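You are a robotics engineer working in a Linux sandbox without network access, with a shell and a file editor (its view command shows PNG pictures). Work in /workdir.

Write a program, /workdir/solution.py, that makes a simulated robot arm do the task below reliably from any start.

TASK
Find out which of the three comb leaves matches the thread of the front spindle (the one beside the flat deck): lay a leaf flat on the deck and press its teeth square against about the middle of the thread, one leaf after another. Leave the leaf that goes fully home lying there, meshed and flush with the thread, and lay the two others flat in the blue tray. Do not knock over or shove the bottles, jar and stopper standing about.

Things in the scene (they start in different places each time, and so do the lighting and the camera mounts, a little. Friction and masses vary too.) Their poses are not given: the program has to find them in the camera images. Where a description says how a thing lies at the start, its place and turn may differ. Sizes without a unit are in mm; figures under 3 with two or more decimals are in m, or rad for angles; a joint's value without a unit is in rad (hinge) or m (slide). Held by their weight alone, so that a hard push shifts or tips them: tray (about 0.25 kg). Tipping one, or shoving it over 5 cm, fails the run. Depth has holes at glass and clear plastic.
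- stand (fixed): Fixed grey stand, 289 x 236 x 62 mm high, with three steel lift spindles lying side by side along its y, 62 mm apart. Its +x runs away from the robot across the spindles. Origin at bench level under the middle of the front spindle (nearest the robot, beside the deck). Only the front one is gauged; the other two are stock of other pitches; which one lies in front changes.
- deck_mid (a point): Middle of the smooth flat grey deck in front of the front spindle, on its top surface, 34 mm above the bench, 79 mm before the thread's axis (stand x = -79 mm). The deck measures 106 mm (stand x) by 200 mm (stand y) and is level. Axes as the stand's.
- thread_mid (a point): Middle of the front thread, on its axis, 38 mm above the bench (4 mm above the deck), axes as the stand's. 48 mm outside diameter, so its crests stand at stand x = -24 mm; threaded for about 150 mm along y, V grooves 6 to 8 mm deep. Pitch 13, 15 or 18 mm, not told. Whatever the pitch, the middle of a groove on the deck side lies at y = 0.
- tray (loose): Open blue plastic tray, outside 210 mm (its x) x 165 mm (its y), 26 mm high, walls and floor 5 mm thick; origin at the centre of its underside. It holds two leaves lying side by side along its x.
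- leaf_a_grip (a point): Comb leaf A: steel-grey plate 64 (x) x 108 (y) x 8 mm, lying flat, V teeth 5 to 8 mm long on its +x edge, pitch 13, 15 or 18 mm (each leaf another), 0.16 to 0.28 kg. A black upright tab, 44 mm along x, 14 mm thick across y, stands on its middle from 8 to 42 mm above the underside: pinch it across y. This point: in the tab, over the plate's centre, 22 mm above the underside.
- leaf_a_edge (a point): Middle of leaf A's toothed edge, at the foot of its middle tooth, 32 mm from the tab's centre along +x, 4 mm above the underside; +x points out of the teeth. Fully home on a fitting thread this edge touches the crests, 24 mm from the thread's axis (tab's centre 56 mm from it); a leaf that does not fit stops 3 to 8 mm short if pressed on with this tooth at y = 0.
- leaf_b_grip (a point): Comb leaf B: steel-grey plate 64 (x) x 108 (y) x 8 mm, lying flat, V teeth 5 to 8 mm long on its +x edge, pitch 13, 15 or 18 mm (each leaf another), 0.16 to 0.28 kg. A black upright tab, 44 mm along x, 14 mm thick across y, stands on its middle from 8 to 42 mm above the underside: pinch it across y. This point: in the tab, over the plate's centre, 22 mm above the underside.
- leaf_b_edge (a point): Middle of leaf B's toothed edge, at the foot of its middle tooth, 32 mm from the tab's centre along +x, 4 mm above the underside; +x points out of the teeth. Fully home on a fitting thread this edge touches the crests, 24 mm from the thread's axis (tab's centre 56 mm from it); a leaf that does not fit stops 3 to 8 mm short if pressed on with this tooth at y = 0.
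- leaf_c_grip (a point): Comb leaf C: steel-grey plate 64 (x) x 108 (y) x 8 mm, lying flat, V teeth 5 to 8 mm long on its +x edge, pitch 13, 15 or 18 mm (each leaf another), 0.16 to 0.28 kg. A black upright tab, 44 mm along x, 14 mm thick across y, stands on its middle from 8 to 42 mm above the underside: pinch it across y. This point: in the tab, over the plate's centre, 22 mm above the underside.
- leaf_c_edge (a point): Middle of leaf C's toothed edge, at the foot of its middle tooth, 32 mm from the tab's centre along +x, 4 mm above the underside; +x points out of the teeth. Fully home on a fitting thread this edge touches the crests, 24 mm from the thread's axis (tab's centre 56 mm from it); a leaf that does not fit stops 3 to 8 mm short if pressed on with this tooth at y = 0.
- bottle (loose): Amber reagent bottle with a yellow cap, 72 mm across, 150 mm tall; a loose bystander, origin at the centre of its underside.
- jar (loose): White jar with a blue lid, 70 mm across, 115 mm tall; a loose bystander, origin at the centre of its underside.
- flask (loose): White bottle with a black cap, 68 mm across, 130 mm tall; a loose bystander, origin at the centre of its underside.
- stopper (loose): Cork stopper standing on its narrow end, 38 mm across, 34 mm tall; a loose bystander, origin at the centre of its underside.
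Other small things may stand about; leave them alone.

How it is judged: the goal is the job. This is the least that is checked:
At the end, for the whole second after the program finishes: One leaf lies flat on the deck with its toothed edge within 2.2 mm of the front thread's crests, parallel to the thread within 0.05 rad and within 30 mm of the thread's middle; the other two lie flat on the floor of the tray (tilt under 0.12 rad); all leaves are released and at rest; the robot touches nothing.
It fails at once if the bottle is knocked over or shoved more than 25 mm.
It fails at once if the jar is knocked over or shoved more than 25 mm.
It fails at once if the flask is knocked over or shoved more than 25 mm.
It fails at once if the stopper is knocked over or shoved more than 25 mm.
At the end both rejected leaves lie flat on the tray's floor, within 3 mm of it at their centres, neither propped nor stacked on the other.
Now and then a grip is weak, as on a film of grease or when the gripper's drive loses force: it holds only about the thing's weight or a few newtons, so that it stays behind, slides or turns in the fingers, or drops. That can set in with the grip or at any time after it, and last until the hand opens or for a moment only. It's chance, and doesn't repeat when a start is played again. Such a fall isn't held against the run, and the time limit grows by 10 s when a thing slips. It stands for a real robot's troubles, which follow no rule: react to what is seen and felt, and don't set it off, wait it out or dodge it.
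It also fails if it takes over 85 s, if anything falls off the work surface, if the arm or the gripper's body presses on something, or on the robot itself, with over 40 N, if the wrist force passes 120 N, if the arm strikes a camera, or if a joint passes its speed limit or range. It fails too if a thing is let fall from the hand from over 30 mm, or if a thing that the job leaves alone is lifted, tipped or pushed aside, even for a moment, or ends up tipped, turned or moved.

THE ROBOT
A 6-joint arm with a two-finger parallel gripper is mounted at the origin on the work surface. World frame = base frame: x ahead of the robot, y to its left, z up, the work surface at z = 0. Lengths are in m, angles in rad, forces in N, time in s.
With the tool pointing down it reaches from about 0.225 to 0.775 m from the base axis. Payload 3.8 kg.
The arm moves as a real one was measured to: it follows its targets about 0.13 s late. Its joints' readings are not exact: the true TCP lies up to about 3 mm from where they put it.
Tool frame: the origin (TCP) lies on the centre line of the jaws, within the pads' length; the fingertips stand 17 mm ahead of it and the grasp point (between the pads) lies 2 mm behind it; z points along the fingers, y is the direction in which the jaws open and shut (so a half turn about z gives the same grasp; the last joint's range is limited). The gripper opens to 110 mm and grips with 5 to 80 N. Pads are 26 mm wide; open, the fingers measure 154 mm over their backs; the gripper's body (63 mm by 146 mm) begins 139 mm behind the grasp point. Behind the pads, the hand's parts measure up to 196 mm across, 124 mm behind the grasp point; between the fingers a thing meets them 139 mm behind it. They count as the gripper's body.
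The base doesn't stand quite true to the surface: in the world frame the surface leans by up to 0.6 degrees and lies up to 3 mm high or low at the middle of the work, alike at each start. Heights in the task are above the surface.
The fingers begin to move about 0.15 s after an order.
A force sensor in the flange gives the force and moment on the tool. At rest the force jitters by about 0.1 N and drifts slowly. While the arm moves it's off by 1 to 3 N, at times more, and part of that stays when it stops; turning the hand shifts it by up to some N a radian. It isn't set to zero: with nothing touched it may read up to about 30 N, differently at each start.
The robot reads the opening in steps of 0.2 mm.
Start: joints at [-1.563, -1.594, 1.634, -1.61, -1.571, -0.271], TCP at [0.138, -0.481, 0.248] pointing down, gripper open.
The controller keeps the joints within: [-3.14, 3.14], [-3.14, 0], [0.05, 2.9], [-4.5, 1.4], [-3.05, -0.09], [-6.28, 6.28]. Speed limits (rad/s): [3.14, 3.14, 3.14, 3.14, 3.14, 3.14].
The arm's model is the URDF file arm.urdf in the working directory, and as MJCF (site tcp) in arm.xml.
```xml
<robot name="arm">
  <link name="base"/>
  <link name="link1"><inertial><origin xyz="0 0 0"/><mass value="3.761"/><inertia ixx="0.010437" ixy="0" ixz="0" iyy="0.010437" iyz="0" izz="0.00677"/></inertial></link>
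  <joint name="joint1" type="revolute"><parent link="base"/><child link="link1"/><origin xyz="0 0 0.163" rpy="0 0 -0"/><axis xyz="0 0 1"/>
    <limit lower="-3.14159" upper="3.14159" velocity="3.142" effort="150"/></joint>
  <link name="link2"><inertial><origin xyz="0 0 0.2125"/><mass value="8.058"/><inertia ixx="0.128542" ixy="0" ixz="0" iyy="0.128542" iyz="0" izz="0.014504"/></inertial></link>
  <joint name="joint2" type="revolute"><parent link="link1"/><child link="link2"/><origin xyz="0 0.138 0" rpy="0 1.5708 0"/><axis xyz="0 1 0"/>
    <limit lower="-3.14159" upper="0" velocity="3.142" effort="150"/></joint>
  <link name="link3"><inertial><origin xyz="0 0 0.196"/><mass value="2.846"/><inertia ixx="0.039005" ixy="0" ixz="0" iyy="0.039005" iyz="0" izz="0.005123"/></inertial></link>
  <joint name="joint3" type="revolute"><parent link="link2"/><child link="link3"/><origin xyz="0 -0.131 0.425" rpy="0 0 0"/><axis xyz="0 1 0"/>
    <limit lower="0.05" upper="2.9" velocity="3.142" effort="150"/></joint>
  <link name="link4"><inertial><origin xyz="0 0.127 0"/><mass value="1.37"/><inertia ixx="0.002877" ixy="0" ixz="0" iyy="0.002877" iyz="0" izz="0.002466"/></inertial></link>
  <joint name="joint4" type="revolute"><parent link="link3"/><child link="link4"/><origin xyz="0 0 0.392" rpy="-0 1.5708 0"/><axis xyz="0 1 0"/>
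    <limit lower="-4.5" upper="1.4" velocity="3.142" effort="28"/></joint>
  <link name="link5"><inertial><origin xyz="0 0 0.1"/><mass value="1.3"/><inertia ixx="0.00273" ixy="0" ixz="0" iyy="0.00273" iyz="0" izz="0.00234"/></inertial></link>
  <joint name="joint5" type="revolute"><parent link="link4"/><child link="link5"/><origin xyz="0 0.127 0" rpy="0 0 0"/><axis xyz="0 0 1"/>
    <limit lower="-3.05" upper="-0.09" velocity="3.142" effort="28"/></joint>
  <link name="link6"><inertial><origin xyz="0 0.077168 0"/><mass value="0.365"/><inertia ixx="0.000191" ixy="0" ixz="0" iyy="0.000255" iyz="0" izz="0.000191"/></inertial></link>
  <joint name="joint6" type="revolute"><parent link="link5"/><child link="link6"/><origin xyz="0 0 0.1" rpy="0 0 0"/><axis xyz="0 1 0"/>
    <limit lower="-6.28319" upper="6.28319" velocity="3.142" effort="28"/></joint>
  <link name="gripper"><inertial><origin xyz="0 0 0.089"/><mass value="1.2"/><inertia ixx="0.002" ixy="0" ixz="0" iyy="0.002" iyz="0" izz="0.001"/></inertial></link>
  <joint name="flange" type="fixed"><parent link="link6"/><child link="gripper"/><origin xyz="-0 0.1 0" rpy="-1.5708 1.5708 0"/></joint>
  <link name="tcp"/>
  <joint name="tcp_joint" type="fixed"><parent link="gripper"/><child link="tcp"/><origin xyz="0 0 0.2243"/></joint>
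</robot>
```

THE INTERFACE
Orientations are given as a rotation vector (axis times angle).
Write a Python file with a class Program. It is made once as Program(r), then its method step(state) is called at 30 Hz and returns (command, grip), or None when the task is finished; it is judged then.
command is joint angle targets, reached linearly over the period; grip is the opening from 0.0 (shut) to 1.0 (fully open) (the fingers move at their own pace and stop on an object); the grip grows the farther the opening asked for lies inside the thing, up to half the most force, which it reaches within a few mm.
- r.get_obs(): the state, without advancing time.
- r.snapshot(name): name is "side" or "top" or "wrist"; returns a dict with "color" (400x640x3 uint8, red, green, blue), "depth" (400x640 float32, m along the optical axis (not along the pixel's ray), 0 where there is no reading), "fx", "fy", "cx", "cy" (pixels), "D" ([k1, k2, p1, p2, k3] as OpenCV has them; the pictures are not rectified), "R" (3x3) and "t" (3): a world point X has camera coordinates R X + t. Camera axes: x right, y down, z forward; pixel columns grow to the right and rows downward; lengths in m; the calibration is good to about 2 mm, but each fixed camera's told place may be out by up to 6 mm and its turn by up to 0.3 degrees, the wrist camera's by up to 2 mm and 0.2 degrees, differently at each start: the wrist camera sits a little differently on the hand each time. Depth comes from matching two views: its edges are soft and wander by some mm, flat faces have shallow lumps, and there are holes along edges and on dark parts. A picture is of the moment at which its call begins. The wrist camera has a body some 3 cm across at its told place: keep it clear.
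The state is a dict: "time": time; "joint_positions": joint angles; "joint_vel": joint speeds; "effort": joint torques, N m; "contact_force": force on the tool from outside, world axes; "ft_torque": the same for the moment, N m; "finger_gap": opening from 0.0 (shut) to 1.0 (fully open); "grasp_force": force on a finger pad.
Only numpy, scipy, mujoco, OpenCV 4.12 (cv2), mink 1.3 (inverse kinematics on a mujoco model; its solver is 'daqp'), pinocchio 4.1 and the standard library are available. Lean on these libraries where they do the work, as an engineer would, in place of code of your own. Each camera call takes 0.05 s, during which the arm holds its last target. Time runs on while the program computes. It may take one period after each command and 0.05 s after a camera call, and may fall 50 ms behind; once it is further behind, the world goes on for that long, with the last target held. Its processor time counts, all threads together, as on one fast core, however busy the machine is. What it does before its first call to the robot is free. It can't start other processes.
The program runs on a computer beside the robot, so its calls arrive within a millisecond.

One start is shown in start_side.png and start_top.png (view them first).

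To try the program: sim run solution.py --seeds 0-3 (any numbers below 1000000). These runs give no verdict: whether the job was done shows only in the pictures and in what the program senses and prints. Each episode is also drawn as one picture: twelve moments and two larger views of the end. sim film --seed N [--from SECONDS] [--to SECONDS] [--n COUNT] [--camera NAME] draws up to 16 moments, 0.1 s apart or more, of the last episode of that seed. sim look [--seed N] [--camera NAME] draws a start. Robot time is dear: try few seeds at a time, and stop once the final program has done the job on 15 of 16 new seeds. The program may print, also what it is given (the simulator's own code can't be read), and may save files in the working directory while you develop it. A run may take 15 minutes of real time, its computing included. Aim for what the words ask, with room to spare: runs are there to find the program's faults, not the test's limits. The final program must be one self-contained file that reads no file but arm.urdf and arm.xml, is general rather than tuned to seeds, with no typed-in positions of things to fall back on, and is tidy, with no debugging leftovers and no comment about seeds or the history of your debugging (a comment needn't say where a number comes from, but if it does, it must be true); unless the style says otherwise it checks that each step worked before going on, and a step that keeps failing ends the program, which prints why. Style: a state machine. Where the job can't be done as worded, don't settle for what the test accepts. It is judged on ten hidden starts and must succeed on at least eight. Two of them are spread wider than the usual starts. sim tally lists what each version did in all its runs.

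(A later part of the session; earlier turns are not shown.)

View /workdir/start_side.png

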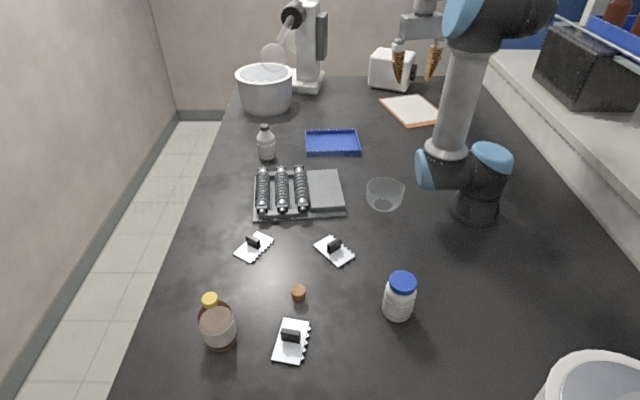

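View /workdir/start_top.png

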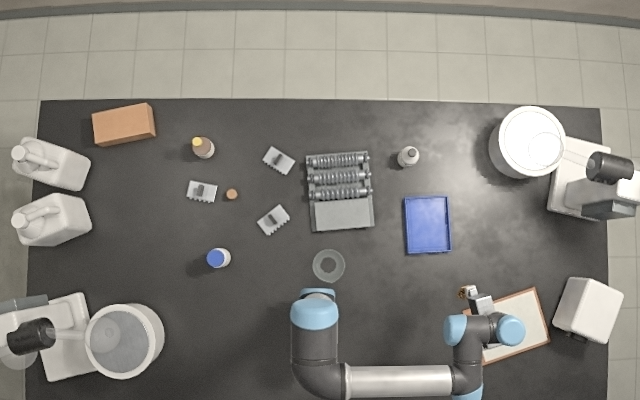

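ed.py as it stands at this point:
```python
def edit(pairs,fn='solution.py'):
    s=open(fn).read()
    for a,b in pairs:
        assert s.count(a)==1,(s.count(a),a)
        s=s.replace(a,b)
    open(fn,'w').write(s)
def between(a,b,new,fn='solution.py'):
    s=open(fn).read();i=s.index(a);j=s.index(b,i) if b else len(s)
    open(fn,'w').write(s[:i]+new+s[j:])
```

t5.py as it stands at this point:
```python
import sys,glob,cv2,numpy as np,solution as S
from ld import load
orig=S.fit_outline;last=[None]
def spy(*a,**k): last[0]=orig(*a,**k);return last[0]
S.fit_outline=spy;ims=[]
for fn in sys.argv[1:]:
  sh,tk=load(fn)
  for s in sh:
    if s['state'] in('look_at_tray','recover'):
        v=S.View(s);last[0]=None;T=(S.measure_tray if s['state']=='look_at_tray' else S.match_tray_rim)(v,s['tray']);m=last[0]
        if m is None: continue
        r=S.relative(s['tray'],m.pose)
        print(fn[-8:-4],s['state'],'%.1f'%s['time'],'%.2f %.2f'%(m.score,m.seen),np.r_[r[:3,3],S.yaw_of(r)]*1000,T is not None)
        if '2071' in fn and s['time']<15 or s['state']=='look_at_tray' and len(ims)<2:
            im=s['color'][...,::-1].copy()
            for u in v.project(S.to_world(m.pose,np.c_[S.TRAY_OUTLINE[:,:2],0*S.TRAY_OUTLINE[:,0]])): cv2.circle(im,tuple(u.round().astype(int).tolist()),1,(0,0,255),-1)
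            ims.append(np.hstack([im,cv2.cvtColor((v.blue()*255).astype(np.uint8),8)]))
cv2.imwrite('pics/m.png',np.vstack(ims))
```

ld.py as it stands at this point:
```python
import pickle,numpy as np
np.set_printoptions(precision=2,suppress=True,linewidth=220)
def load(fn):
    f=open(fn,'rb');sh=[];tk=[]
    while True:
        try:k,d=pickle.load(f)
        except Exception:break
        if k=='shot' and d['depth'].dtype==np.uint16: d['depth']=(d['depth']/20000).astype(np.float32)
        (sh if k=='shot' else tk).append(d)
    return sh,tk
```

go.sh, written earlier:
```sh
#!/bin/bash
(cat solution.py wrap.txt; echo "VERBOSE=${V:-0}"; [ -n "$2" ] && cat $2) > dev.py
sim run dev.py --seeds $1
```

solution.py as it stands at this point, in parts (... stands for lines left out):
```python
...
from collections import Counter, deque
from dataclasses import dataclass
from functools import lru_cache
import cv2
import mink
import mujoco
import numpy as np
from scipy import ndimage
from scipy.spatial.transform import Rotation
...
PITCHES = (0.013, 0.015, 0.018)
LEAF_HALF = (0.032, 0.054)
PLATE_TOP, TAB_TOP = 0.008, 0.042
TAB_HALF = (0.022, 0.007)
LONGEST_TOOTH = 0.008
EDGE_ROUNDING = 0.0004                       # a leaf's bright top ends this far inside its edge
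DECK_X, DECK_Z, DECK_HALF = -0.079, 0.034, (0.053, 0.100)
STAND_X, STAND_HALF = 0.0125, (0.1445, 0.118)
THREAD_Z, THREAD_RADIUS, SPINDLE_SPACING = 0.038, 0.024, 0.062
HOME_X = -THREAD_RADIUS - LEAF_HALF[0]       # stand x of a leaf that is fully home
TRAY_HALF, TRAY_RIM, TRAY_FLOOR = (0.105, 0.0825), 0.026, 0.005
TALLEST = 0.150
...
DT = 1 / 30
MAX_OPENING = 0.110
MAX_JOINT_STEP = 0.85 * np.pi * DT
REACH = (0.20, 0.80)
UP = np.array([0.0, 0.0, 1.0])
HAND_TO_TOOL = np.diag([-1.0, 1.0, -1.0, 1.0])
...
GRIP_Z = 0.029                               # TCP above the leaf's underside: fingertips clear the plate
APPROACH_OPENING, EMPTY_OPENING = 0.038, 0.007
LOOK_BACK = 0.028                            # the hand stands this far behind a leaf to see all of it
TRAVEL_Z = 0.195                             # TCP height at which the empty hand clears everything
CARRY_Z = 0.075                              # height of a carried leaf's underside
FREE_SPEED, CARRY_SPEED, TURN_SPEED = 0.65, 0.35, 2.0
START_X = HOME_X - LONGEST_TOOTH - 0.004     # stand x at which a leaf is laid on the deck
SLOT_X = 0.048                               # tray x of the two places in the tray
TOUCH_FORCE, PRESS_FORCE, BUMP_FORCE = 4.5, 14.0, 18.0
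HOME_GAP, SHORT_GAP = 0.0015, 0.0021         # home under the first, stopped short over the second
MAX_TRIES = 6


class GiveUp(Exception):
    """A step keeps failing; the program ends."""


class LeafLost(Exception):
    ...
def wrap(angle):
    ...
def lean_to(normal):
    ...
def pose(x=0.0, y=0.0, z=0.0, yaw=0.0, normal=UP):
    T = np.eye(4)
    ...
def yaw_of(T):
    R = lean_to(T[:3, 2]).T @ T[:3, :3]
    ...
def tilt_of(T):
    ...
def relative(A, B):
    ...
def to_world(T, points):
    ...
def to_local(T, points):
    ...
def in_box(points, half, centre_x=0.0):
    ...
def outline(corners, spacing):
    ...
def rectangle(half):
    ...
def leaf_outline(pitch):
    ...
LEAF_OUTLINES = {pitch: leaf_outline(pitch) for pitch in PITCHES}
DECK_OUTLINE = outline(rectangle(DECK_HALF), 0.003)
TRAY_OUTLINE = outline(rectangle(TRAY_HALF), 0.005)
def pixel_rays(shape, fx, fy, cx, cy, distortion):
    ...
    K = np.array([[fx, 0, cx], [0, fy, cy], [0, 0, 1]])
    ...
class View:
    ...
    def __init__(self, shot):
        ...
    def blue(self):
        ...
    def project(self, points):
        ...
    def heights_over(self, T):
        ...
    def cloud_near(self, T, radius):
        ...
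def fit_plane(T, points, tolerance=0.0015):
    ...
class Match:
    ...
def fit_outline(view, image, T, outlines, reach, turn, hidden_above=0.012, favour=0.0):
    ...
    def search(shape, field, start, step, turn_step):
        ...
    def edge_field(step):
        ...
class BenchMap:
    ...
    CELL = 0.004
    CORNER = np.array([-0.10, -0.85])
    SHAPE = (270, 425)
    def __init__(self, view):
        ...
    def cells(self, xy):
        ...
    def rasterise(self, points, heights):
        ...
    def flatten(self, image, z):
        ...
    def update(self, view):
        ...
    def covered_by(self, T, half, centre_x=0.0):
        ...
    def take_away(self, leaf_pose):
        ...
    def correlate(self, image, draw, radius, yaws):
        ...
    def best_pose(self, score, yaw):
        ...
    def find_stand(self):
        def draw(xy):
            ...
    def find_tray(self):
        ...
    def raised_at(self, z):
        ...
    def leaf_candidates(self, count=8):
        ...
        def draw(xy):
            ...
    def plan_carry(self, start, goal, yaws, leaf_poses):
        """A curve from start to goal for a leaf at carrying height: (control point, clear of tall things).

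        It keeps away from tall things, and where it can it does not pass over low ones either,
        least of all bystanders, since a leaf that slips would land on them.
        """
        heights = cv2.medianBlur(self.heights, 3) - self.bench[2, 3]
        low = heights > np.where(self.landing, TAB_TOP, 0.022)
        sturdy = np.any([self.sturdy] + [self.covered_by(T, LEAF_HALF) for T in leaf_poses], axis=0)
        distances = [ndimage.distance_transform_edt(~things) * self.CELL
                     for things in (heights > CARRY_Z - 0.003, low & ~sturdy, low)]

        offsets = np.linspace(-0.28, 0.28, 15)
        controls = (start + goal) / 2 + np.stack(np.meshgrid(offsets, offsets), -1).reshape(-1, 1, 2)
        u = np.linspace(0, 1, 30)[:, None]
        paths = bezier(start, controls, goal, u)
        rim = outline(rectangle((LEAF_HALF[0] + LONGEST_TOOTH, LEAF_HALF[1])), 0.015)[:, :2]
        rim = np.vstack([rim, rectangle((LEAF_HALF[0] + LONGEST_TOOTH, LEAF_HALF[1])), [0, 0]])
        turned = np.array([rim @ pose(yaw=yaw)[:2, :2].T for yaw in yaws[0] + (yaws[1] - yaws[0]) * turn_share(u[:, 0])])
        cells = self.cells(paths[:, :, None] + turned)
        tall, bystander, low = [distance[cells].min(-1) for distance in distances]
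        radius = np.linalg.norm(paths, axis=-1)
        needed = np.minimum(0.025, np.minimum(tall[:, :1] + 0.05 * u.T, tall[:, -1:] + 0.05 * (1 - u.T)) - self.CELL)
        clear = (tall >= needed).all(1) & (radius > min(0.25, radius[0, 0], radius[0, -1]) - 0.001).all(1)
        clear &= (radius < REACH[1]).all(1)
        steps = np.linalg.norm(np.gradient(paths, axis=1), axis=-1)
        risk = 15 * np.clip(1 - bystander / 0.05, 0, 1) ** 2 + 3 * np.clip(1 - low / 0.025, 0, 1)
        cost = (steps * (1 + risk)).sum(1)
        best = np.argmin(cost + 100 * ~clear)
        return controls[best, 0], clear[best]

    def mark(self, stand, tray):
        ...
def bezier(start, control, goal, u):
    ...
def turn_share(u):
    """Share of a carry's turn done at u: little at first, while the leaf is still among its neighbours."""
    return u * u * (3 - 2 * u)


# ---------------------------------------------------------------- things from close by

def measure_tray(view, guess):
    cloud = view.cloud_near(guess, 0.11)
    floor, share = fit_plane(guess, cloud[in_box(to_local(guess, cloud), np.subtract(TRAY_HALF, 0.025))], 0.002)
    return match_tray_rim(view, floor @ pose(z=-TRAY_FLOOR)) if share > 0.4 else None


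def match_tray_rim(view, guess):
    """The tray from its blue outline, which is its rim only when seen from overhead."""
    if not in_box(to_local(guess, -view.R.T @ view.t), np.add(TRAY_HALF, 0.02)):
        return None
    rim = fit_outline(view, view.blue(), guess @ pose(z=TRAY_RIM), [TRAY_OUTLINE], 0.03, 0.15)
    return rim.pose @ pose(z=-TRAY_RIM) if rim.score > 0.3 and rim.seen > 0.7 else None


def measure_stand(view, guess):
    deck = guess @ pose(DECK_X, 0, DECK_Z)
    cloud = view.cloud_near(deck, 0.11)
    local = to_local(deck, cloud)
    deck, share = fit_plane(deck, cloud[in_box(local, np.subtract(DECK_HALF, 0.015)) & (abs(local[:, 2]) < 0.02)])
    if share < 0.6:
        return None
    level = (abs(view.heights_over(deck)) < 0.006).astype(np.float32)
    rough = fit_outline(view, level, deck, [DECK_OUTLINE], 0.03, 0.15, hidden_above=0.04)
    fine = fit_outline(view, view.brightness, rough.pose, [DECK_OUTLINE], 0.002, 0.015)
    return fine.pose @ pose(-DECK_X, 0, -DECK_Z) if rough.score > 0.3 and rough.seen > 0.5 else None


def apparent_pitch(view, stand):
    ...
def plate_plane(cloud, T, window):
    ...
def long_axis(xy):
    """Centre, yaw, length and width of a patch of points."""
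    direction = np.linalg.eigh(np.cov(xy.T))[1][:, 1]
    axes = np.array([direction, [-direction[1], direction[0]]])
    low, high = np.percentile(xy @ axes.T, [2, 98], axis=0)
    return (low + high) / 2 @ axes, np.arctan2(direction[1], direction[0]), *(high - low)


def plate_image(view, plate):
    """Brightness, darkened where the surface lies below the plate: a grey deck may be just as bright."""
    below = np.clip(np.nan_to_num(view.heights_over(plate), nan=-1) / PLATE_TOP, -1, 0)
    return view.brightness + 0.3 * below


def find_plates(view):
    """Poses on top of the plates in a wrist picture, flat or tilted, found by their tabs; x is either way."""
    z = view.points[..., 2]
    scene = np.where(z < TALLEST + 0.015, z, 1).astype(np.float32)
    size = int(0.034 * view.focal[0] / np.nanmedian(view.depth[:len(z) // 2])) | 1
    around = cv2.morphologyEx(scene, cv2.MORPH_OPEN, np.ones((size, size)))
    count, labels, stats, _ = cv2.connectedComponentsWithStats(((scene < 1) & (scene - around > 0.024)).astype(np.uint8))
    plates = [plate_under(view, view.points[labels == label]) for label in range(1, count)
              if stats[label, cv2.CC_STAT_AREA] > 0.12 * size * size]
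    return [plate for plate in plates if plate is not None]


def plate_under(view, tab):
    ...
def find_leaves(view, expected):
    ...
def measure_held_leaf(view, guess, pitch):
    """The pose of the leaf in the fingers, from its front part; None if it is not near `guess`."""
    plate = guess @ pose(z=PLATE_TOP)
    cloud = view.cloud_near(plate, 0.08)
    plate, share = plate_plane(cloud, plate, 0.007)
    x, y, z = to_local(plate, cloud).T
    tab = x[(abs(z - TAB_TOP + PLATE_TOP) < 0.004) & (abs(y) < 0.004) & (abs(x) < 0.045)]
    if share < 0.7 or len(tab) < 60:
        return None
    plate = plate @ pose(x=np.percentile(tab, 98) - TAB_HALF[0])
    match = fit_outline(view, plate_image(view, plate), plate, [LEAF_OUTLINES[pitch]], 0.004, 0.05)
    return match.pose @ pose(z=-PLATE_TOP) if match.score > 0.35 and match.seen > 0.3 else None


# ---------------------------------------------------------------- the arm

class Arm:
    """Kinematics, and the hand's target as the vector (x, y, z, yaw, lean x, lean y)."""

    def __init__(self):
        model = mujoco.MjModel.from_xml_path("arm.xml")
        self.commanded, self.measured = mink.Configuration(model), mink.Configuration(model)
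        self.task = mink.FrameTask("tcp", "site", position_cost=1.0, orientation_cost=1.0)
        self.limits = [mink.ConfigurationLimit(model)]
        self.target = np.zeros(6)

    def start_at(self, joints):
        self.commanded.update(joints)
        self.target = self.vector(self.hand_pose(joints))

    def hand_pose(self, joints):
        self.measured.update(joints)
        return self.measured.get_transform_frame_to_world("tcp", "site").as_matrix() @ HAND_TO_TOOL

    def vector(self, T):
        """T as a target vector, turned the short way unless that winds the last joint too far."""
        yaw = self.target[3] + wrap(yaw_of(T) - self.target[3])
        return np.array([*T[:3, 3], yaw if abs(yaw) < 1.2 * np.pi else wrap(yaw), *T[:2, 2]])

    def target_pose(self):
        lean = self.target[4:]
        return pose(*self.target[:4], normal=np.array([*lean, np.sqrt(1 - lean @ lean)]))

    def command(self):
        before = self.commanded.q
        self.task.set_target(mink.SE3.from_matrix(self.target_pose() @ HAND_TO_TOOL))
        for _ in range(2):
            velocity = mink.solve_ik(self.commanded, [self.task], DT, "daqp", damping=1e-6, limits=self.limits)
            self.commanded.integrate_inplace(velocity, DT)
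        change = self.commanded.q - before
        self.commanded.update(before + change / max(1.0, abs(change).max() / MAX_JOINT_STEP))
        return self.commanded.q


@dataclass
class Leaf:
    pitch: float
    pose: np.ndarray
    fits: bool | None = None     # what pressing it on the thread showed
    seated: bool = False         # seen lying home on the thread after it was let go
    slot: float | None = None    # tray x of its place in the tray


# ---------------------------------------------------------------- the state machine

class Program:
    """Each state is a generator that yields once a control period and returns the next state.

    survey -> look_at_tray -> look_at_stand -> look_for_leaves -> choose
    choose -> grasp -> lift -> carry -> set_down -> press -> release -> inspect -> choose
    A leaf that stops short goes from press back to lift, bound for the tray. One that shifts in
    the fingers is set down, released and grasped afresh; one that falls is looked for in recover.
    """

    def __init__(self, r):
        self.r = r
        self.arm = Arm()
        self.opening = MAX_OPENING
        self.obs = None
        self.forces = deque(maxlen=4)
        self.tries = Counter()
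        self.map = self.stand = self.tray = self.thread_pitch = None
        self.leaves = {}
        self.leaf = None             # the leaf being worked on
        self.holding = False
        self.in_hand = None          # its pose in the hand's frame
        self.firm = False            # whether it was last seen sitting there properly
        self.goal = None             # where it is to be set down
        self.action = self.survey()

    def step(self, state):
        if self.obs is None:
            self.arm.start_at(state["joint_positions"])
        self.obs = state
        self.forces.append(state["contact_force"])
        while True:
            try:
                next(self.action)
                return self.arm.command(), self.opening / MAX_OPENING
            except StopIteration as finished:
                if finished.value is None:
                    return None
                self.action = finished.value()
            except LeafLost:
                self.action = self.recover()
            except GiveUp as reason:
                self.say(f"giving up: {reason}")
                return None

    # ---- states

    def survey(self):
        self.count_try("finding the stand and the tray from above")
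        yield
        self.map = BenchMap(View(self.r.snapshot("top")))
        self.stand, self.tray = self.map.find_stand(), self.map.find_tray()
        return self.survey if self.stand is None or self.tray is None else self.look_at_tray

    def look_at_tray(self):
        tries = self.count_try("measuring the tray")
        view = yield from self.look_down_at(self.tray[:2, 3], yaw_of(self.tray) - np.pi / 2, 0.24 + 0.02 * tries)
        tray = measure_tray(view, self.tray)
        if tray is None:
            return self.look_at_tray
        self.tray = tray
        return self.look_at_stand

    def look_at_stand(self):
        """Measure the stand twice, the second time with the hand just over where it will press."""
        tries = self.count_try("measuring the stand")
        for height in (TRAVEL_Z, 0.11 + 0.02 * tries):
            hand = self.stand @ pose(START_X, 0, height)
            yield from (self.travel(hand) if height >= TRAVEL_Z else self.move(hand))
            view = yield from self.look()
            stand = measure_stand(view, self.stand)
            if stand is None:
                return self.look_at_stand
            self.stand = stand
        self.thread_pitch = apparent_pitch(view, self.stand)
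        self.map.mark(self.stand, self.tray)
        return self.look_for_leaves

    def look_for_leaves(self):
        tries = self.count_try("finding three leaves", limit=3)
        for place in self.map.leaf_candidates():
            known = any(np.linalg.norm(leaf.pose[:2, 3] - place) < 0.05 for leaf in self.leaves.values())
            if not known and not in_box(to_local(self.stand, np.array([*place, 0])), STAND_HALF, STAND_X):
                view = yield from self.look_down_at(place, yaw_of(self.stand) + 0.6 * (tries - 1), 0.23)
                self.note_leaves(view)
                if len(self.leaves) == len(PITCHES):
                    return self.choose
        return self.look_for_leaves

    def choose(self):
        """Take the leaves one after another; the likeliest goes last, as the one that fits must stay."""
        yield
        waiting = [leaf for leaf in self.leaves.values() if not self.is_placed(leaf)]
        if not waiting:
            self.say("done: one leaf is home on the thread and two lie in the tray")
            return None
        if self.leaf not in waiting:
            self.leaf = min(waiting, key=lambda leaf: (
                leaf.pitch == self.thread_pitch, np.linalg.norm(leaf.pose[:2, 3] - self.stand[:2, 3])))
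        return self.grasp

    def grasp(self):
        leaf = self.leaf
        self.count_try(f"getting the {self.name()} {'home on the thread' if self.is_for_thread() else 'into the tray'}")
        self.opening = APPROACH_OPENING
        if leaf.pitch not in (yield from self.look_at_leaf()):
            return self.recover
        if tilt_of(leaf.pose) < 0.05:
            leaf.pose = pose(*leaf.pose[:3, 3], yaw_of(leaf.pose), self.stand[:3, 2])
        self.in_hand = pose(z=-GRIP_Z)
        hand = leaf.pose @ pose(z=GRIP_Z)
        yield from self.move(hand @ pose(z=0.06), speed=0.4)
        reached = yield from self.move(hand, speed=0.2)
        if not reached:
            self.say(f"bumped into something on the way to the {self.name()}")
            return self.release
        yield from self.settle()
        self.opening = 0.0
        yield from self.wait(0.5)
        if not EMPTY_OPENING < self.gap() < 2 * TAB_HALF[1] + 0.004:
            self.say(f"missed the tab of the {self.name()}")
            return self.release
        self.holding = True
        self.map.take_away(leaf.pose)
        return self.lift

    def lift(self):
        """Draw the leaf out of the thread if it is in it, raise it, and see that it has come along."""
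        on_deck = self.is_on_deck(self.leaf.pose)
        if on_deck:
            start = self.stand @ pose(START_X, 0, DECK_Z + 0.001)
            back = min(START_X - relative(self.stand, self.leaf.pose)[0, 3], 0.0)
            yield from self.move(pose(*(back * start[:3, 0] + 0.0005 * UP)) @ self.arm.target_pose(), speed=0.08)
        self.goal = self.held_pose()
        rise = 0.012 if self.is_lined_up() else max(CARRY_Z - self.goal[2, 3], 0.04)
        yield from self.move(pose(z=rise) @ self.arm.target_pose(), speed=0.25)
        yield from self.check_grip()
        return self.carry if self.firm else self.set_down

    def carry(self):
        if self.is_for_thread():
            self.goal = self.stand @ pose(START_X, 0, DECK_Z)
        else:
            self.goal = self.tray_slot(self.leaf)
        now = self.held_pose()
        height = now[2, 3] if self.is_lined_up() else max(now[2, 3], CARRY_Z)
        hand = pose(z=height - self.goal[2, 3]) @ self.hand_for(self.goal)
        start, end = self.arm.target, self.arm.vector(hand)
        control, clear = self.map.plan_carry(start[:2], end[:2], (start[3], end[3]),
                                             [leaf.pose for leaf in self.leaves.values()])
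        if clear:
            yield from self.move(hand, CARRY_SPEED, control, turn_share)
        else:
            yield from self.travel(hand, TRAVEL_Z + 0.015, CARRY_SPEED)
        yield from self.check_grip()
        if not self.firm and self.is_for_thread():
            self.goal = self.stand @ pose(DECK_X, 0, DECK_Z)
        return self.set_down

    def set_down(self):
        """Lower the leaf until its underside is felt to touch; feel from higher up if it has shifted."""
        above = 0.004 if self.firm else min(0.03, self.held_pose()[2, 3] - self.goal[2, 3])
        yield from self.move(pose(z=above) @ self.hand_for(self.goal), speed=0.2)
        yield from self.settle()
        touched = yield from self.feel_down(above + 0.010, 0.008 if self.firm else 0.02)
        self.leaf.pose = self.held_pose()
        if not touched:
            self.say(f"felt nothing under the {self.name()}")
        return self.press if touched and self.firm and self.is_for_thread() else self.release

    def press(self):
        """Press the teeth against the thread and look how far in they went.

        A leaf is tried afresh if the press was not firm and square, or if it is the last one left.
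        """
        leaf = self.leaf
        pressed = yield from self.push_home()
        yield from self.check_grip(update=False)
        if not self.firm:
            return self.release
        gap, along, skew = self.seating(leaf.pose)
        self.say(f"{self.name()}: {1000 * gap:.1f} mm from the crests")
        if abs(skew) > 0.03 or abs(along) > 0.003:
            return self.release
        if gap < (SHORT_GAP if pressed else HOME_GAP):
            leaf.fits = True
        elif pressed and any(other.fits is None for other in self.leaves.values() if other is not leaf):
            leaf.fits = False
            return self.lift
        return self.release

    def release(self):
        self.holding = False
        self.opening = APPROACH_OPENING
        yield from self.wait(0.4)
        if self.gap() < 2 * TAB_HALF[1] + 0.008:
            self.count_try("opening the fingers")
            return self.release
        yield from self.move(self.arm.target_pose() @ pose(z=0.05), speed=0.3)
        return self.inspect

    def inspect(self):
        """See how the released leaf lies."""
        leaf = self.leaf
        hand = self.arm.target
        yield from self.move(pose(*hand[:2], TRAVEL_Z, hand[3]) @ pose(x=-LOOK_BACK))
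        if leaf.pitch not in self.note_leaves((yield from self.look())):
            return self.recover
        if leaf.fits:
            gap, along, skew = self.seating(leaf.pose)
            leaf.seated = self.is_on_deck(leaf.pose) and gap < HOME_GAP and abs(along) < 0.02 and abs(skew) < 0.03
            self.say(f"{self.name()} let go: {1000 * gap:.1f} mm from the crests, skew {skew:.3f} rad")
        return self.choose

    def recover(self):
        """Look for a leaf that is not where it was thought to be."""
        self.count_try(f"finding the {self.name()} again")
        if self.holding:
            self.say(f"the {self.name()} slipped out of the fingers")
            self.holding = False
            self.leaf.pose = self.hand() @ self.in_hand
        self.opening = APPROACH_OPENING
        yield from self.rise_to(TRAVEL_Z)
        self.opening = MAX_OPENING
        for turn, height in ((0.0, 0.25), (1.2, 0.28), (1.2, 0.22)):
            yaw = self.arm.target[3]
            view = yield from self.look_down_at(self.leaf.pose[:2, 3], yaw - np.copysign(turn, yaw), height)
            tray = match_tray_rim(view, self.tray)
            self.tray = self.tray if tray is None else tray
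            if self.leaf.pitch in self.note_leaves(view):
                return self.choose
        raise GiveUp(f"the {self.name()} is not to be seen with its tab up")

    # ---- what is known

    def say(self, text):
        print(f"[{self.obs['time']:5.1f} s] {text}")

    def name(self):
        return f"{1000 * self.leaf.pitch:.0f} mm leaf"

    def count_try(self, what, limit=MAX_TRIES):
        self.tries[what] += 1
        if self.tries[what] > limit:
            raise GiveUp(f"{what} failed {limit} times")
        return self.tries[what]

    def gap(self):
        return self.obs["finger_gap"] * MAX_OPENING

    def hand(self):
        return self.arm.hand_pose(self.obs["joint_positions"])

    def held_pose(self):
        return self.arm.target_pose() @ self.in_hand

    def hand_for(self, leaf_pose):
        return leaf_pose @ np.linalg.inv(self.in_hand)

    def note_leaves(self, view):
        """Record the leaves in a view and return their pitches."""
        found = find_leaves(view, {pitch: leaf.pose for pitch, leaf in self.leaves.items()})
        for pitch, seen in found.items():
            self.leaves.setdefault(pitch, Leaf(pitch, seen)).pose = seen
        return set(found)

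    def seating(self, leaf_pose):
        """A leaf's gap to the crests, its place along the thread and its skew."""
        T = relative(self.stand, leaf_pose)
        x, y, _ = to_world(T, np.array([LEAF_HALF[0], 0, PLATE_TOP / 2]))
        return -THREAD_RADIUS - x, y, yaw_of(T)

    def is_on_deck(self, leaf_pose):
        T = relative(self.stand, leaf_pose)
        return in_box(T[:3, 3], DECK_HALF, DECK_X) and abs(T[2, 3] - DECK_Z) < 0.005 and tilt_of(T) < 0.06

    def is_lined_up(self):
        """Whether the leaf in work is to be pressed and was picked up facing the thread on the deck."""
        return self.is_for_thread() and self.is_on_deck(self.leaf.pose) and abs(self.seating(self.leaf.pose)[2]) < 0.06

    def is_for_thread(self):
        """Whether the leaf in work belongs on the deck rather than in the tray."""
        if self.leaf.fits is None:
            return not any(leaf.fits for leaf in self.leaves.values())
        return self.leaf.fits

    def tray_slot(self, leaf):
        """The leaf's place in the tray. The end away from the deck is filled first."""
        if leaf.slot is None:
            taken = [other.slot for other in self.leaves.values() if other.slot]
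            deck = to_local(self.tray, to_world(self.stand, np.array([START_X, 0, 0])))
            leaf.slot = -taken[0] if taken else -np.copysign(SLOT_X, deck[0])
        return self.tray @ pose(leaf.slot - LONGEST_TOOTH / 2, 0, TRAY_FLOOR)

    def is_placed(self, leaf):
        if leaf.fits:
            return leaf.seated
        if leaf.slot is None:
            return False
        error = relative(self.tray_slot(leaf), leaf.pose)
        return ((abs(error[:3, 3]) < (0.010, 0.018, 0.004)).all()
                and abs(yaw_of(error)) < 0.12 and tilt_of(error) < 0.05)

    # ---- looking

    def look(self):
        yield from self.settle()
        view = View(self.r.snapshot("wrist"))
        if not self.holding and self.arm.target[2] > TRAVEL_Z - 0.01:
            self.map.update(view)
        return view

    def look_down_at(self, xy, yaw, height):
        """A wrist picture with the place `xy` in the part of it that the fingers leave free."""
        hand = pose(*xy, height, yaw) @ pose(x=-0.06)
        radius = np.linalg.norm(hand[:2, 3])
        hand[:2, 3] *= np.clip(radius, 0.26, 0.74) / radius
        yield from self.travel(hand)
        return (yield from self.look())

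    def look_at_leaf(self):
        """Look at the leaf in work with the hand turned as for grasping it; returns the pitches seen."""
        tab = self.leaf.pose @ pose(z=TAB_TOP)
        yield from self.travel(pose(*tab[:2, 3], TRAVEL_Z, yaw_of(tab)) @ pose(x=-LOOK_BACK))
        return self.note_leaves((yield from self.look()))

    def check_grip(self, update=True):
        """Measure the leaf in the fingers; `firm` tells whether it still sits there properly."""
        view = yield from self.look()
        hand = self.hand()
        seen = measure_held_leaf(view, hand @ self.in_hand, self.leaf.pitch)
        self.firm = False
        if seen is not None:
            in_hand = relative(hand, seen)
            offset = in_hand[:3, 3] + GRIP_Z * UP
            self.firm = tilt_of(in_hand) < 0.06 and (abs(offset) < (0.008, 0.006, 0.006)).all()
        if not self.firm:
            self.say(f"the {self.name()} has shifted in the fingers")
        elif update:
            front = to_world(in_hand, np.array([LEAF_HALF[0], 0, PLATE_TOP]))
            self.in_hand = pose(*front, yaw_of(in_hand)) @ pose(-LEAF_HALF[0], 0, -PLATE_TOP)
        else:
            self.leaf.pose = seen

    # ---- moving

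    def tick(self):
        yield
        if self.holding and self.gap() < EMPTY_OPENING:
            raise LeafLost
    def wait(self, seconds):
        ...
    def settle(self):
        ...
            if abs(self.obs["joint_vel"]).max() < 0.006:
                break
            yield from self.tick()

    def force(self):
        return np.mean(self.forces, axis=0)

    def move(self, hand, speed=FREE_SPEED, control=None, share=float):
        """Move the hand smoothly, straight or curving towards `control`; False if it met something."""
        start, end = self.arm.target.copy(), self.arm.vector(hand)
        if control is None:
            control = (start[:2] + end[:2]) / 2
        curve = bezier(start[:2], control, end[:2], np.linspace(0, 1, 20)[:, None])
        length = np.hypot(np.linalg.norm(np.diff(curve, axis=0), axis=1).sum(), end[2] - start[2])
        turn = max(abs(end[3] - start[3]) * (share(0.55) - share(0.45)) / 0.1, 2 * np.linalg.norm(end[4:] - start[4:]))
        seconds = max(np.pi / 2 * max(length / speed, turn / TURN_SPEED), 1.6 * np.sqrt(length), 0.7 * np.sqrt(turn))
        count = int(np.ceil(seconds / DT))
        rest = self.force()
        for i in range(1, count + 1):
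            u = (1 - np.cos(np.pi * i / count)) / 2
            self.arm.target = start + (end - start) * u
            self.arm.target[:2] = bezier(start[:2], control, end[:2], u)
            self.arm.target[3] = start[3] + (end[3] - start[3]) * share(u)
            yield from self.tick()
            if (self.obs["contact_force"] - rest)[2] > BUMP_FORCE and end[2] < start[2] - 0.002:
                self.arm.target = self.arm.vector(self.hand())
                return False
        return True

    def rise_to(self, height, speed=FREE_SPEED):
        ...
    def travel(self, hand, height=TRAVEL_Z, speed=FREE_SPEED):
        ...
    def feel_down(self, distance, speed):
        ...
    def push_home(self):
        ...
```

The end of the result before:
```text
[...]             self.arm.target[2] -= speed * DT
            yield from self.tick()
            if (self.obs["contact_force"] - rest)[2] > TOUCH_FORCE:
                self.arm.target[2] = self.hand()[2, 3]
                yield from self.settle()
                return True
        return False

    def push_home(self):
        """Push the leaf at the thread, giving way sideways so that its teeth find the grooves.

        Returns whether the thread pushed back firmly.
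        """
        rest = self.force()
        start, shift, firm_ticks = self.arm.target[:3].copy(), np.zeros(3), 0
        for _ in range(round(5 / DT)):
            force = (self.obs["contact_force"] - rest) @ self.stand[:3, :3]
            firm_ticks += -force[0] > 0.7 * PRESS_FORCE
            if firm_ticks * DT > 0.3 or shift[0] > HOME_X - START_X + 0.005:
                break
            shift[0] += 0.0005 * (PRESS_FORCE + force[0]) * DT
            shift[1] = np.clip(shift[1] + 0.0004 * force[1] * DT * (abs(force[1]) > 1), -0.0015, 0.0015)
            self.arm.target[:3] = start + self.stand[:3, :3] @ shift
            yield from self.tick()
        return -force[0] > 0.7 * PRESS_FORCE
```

```bash
cd /workdir; cat > e7.py <<'E'
from ed import *
edit([
("    rim = fit_outline(view, view.blue(), guess","    rim = fit_outline(view, 3 * cv2.GaussianBlur(view.blue(), (0, 0), 2.5), guess"),
("guess @ pose(z=TRAY_RIM), [TRAY_OUTLINE], 0.03, 0.15)","guess @ pose(z=TRAY_RIM),\n                      [TRAY_OUTLINE], 0.03, 0.15)"),
("fine = fit_outline(view, view.brightness, rough.pose,","fine = fit_outline(view, plate_image(view, deck), rough.pose,"),
("heights > CARRY_Z - 0.003","heights > CARRY_Z - 0.007"),
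("TOUCH_FORCE, PRESS_FORCE, BUMP_FORCE = 4.5, 14.0, 18.0\n","TOUCH_FORCE, PRESS_FORCE, BUMP_FORCE = 4.5, 14.0, 18.0\nFIRM_GRIP = 30.0                             # a sound grip reads 40 N\n"),
("""        rim = outline(rectangle((LEAF_HALF[0] + LONGEST_TOOTH, LEAF_HALF[1])), 0.015)[:, :2]
        rim = np.vstack([rim, rectangle((LEAF_HALF[0] + LONGEST_TOOTH, LEAF_HALF[1])), [0, 0]])
        turned = np.array([rim @ pose(yaw=yaw)[:2, :2].T for yaw in yaws[0] + (yaws[1] - yaws[0]) * turn_share(u[:, 0])])
""","""        corners = rectangle((LEAF_HALF[0] + LONGEST_TOOTH, LEAF_HALF[1]))
        footprint = np.vstack([outline(corners, 0.015)[:, :2], corners, [0, 0]])
        yaws = yaws[0] + (yaws[1] - yaws[0]) * turn_share(u[:, 0])
        turned = np.array([footprint @ pose(yaw=yaw)[:2, :2].T for yaw in yaws])
"""),
("    count, labels, stats, _ = cv2.connectedComponentsWithStats(((scene < 1) & (scene - around > 0.024)).astype(np.uint8))\n","    narrow_and_high = (scene < 1) & (scene - around > 0.024)\n    count, labels, stats, _ = cv2.connectedComponentsWithStats(narrow_and_high.astype(np.uint8))\n"),
("CARRY_SPEED, control, turn_share)","CARRY_SPEED, control, late_turn=True)"),
("control=None, share=float):","control=None, late_turn=False):"),
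("        turn = max(abs(end[3] - start[3]) * (share(0.55) - share(0.45)) / 0.1, 2 * np.linalg.norm(end[4:] - start[4:]))\n","        turn = max(abs(end[3] - start[3]) * (1.5 if late_turn else 1), 2 * np.linalg.norm(end[4:] - start[4:]))\n"),
("(end[3] - start[3]) * share(u)","(end[3] - start[3]) * (turn_share(u) if late_turn else u)"),
("""        on_deck = self.is_on_deck(self.leaf.pose)
        if on_deck:
            start = self.stand @ pose(START_X, 0, DECK_Z + 0.001)
            back = min(START_X - relative(self.stand, self.leaf.pose)[0, 3], 0.0)
            yield from self.move(pose(*(back * start[:3, 0] + 0.0005 * UP)) @ self.arm.target_pose(), speed=0.08)
""","""        if self.is_on_deck(self.leaf.pose):
            back = min(START_X - relative(self.stand, self.leaf.pose)[0, 3], 0.0)
            yield from self.move(pose(*(back * self.stand[:3, 0] + 0.0005 * UP)) @ self.arm.target_pose(), speed=0.08)
"""),
("""        yield from self.check_grip(update=False)
        if not self.firm:
            return self.release
""","""        in_hand = yield from self.look_in_hand()
        if in_hand is None:
            return self.release
        leaf.pose = self.hand() @ in_hand
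"""),
("    def survey(self):\n","    def survey(self):\n        \"\"\"Find the stand and the tray roughly, from the top camera.\"\"\"\n"),
("    def look_at_tray(self):\n","    def look_at_tray(self):\n        \"\"\"Measure the tray from overhead.\"\"\"\n"),
("    def look_for_leaves(self):\n","    def look_for_leaves(self):\n        \"\"\"Visit the places that look like leaves from above until all three have been seen.\"\"\"\n"),
("    def grasp(self):\n","    def grasp(self):\n        \"\"\"Pinch the tab, with the camera on the side of the teeth.\"\"\"\n"),
("    def carry(self):\n","    def carry(self):\n        \"\"\"Take the leaf to the deck or the tray: low if there is a clear way, else over everything.\"\"\"\n"),
("    def release(self):\n","    def release(self):\n        \"\"\"Open the fingers and draw them off the tab.\"\"\"\n"),
("    def count_try(self, what, limit=MAX_TRIES):\n","    def count_try(self, what, limit=MAX_TRIES):\n        \"\"\"Count one more try at a step and return its number; give up past the limit.\"\"\"\n"),
])
between("    def check_grip(","    # ---- moving",'''    def look_in_hand(self):
        """The held leaf's pose in the hand's frame, or None if it has slid or turned in the fingers."""
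        view = yield from self.look()
        hand = self.hand()
        seen = measure_held_leaf(view, hand @ self.in_hand, self.leaf.pitch)
        if seen is not None:
            in_hand = relative(hand, seen)
            offset = in_hand[:3, 3] + GRIP_Z * UP
            if tilt_of(in_hand) < 0.06 and (abs(offset) < (0.008, 0.006, 0.004)).all():
                return in_hand
        self.say(f"the {self.name()} has shifted in the fingers")
        return None

    def check_grip(self):
        """Set `firm` by how the leaf sits and how hard it is held, and note where its toothed edge is."""
        in_hand = yield from self.look_in_hand()
        strong = self.obs["grasp_force"] > FIRM_GRIP
        if not strong:
            self.say(f"the grip on the {self.name()} is weak")
        self.firm = strong and in_hand is not None
        if self.firm:
            front = to_world(in_hand, np.array([LEAF_HALF[0], 0, PLATE_TOP]))
            self.in_hand = pose(*front, yaw_of(in_hand)) @ pose(-LEAF_HALF[0], 0, -PLATE_TOP)

''')
s=open('solution.py').read()
i=s.index("def plate_image(");j=s.index("def find_plates(");blk=s[i:j];s=s[:i]+s[j:]
blk=blk.replace("darkened where the surface lies below the plate: a grey deck may be just as bright.","darkened below the plane of `plate`: what lies round a grey plate may be just as bright.")
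k=s.index("def measure_tray(");open('solution.py','w').write(s[:k]+blk+s[k:])
E
python3 e7.py; awk 'length>120{print FILENAME":"FNR}' solution.py; python3 -m pyflakes solution.py 2>&1 | head; python3 t5.py data/r_*.pkl; cat > t6.py <<'E'
import sys,numpy as np,solution as S
from ld import load
orig=S.fit_outline;L=[]
def spy(*a,**k): L.append(orig(*a,**k));return L[-1]
S.fit_outline=spy
for fn in sys.argv[1:]:
  sh,tk=load(fn);s=[s for s in sh if s['state']=='look_at_stand'][-1];T=S.measure_stand(S.View(s),s['stand']);r=S.relative(sh[-1]['stand'],T);q=S.relative(L[-2].pose,L[-1].pose)
  m=S.BenchMap(S.View(sh[0]));c=np.array(m.leaf_candidates());ls=[x for x in sh if x['state']=='grasp'][0].get('leaves',{})
  print(np.r_[r[:2,3],S.yaw_of(r)]*1000,'rough->fine',q[:2,3]*1000,'%.2f %.2f'%(L[-2].score,L[-1].score),S.relative(m.find_stand(),T)[:2,3]*1000,S.relative(m.find_tray(),sh[-1]['tray'])[:2,3]*1000,[int(np.linalg.norm(c-p[:2,3],axis=1).argmin()) for p in ls.values()],min([t['grasp_force'] for t in tk if t['state']=='carry' and t['opening']==0 and t['finger_gap']>.1 and t['finger_gap']<.11]))
E
python3 t6.py data/r_*.pkl; cat > i3.txt <<'E'
_B2 = Program
class Program(_B2):
    def choose(s):
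        if s.leaf is None: s.leaf = s.leaves[s.thread_pitch]
        return (yield from super().choose())
E
V=1 ./go.sh 12 i3.txt
```

```text
5875 look_at_tray 1.5 0.73 1.00 [-5.81  0.36 24.05  5.16] True
2429 look_at_tray 1.7 0.74 1.00 [  5.02  -2.12  25.   -15.  ] True
0252 look_at_tray 1.6 0.71 1.00 [  4.32   7.41  22.73 -11.25] True
5103 look_at_tray 1.6 0.72 1.00 [11.91  1.3  22.92 15.  ] True
5963 look_at_tray 1.4 0.74 1.00 [ 2.54  2.05 26.13  9.38] True
5963 recover 24.5 0.75 0.67 [ -3.66 -15.37  26.    -0.47] False
9634 look_at_tray 1.6 0.73 1.00 [ 1.77  3.27 25.68  0.  ] True
9634 recover 35.5 0.74 0.73 [ -3.19   1.12  26.   -15.  ] True
4511 look_at_tray 1.6 0.71 1.00 [-4.91 -3.12 23.75 11.25] True
2071 look_at_tray 1.5 0.73 1.00 [ 7.07 -0.34 22.6   9.38] True
2071 recover 47.7 0.73 1.00 [ -2.91 -17.06  26.     1.41] True
5479 look_at_tray 1.3 0.72 1.00 [ 10.83   1.77  24.09 -21.09] True
[ 0.11 -0.22 -2.72] rough->fine [-0.6 -0. ] 0.59 0.64 [-8.43 -5.01] [-6.38 -0.27] [] 39.99101338809851
[-0.  -0.2  0. ] rough->fine [-0.6  1.6] 0.51 0.65 [3.64 5.76] [ 4.61 -2.54] [0, 1, 2] 39.99554756201633
[-0.  0. -0.] rough->fine [-0.7 -0.4] 0.61 0.66 [-3.02  9.6 ] [4.02 4.77] [1, 0, 2] 39.99507037121745
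[ 0.1  -0.58  1.5 ] rough->fine [-0.9 -0.3] 0.60 0.59 [9.35 6.12] [13.69  1.12] [0, 2, 1] 39.99514918511878
[ 0.1  -0.04 -0.47] rough->fine [-0.4  1.6] 0.55 0.61 [-0.42  0.64] [-1.83  1.96] [0, 1, 2] 39.99503384738091
[-0.91  0.53  6.75] rough->fine [-0.6  2.5] 0.51 0.63 [-0.77  7.33] [-2.68  3.69] [1, 0, 2] 39.99599907548145
[ 0.01 -0.14 -1.78] rough->fine [-0.6 -0.1] 0.60 0.63 [-7.54  1.18] [-4.33 -4.83] [0, 1, 2] 39.99396280833935
[0. 0. 0.] rough->fine [-0.6  0.4] 0.54 0.65 [-0.09 -0.67] [ 3.33 -0.62] [1, 2, 0] 39.99545439564997
[0.11 0.06 0.75] rough->fine [-0.4 -0.3] 0.61 0.63 [10.96  2.39] [12.83  1.6 ] [0, 1, 2] 39.99625637314239
seed 12: ran (41.37 s, 0.22 s of it while the program computed)
  peaks (forces smoothed over 0.04 s; joint_speed as a share of its limit): {'wrist_N': 19.49, 'joint_speed': 0.76}
  printed:
    data/r_2820971894.pkl
    [ 16.2 s] 13 mm leaf: -0.3 mm from the crests
    [ 17.8 s] 13 mm leaf let go: -0.5 mm from the crests, skew 0.001 rad
    [ 40.1 s] done: one leaf is home on the thread and two lie in the tray
    survey@0.0 look_at_tray@0.0 look_at_stand@1.6 look_for_leaves@4.1 choose@7.2 grasp@7.3 lift@10.1 carry@10.9 set_down@12.3 press@13.7 release@16.2 inspect@17.0 choose@17.8 grasp@17.9 lift@21.0 carry@21.8 set_down@24.7 release@26.3 inspect@27.1 choose@28.0 grasp@28.1 lift@32.1 carry@32.9 set_down@36.6 release@38.2 inspect@39.0 choose@39.9
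    thread 0.013 [(0.013, True, [0.6, -0.1, -2.9]), (0.015, None, [44.1, 0.1, 5.2]), (0.018, None, [-52.0, 0.2, 5.5])]
seed 12 drawn, picture: /workdir/pics/film_17_12.png
1 run
```

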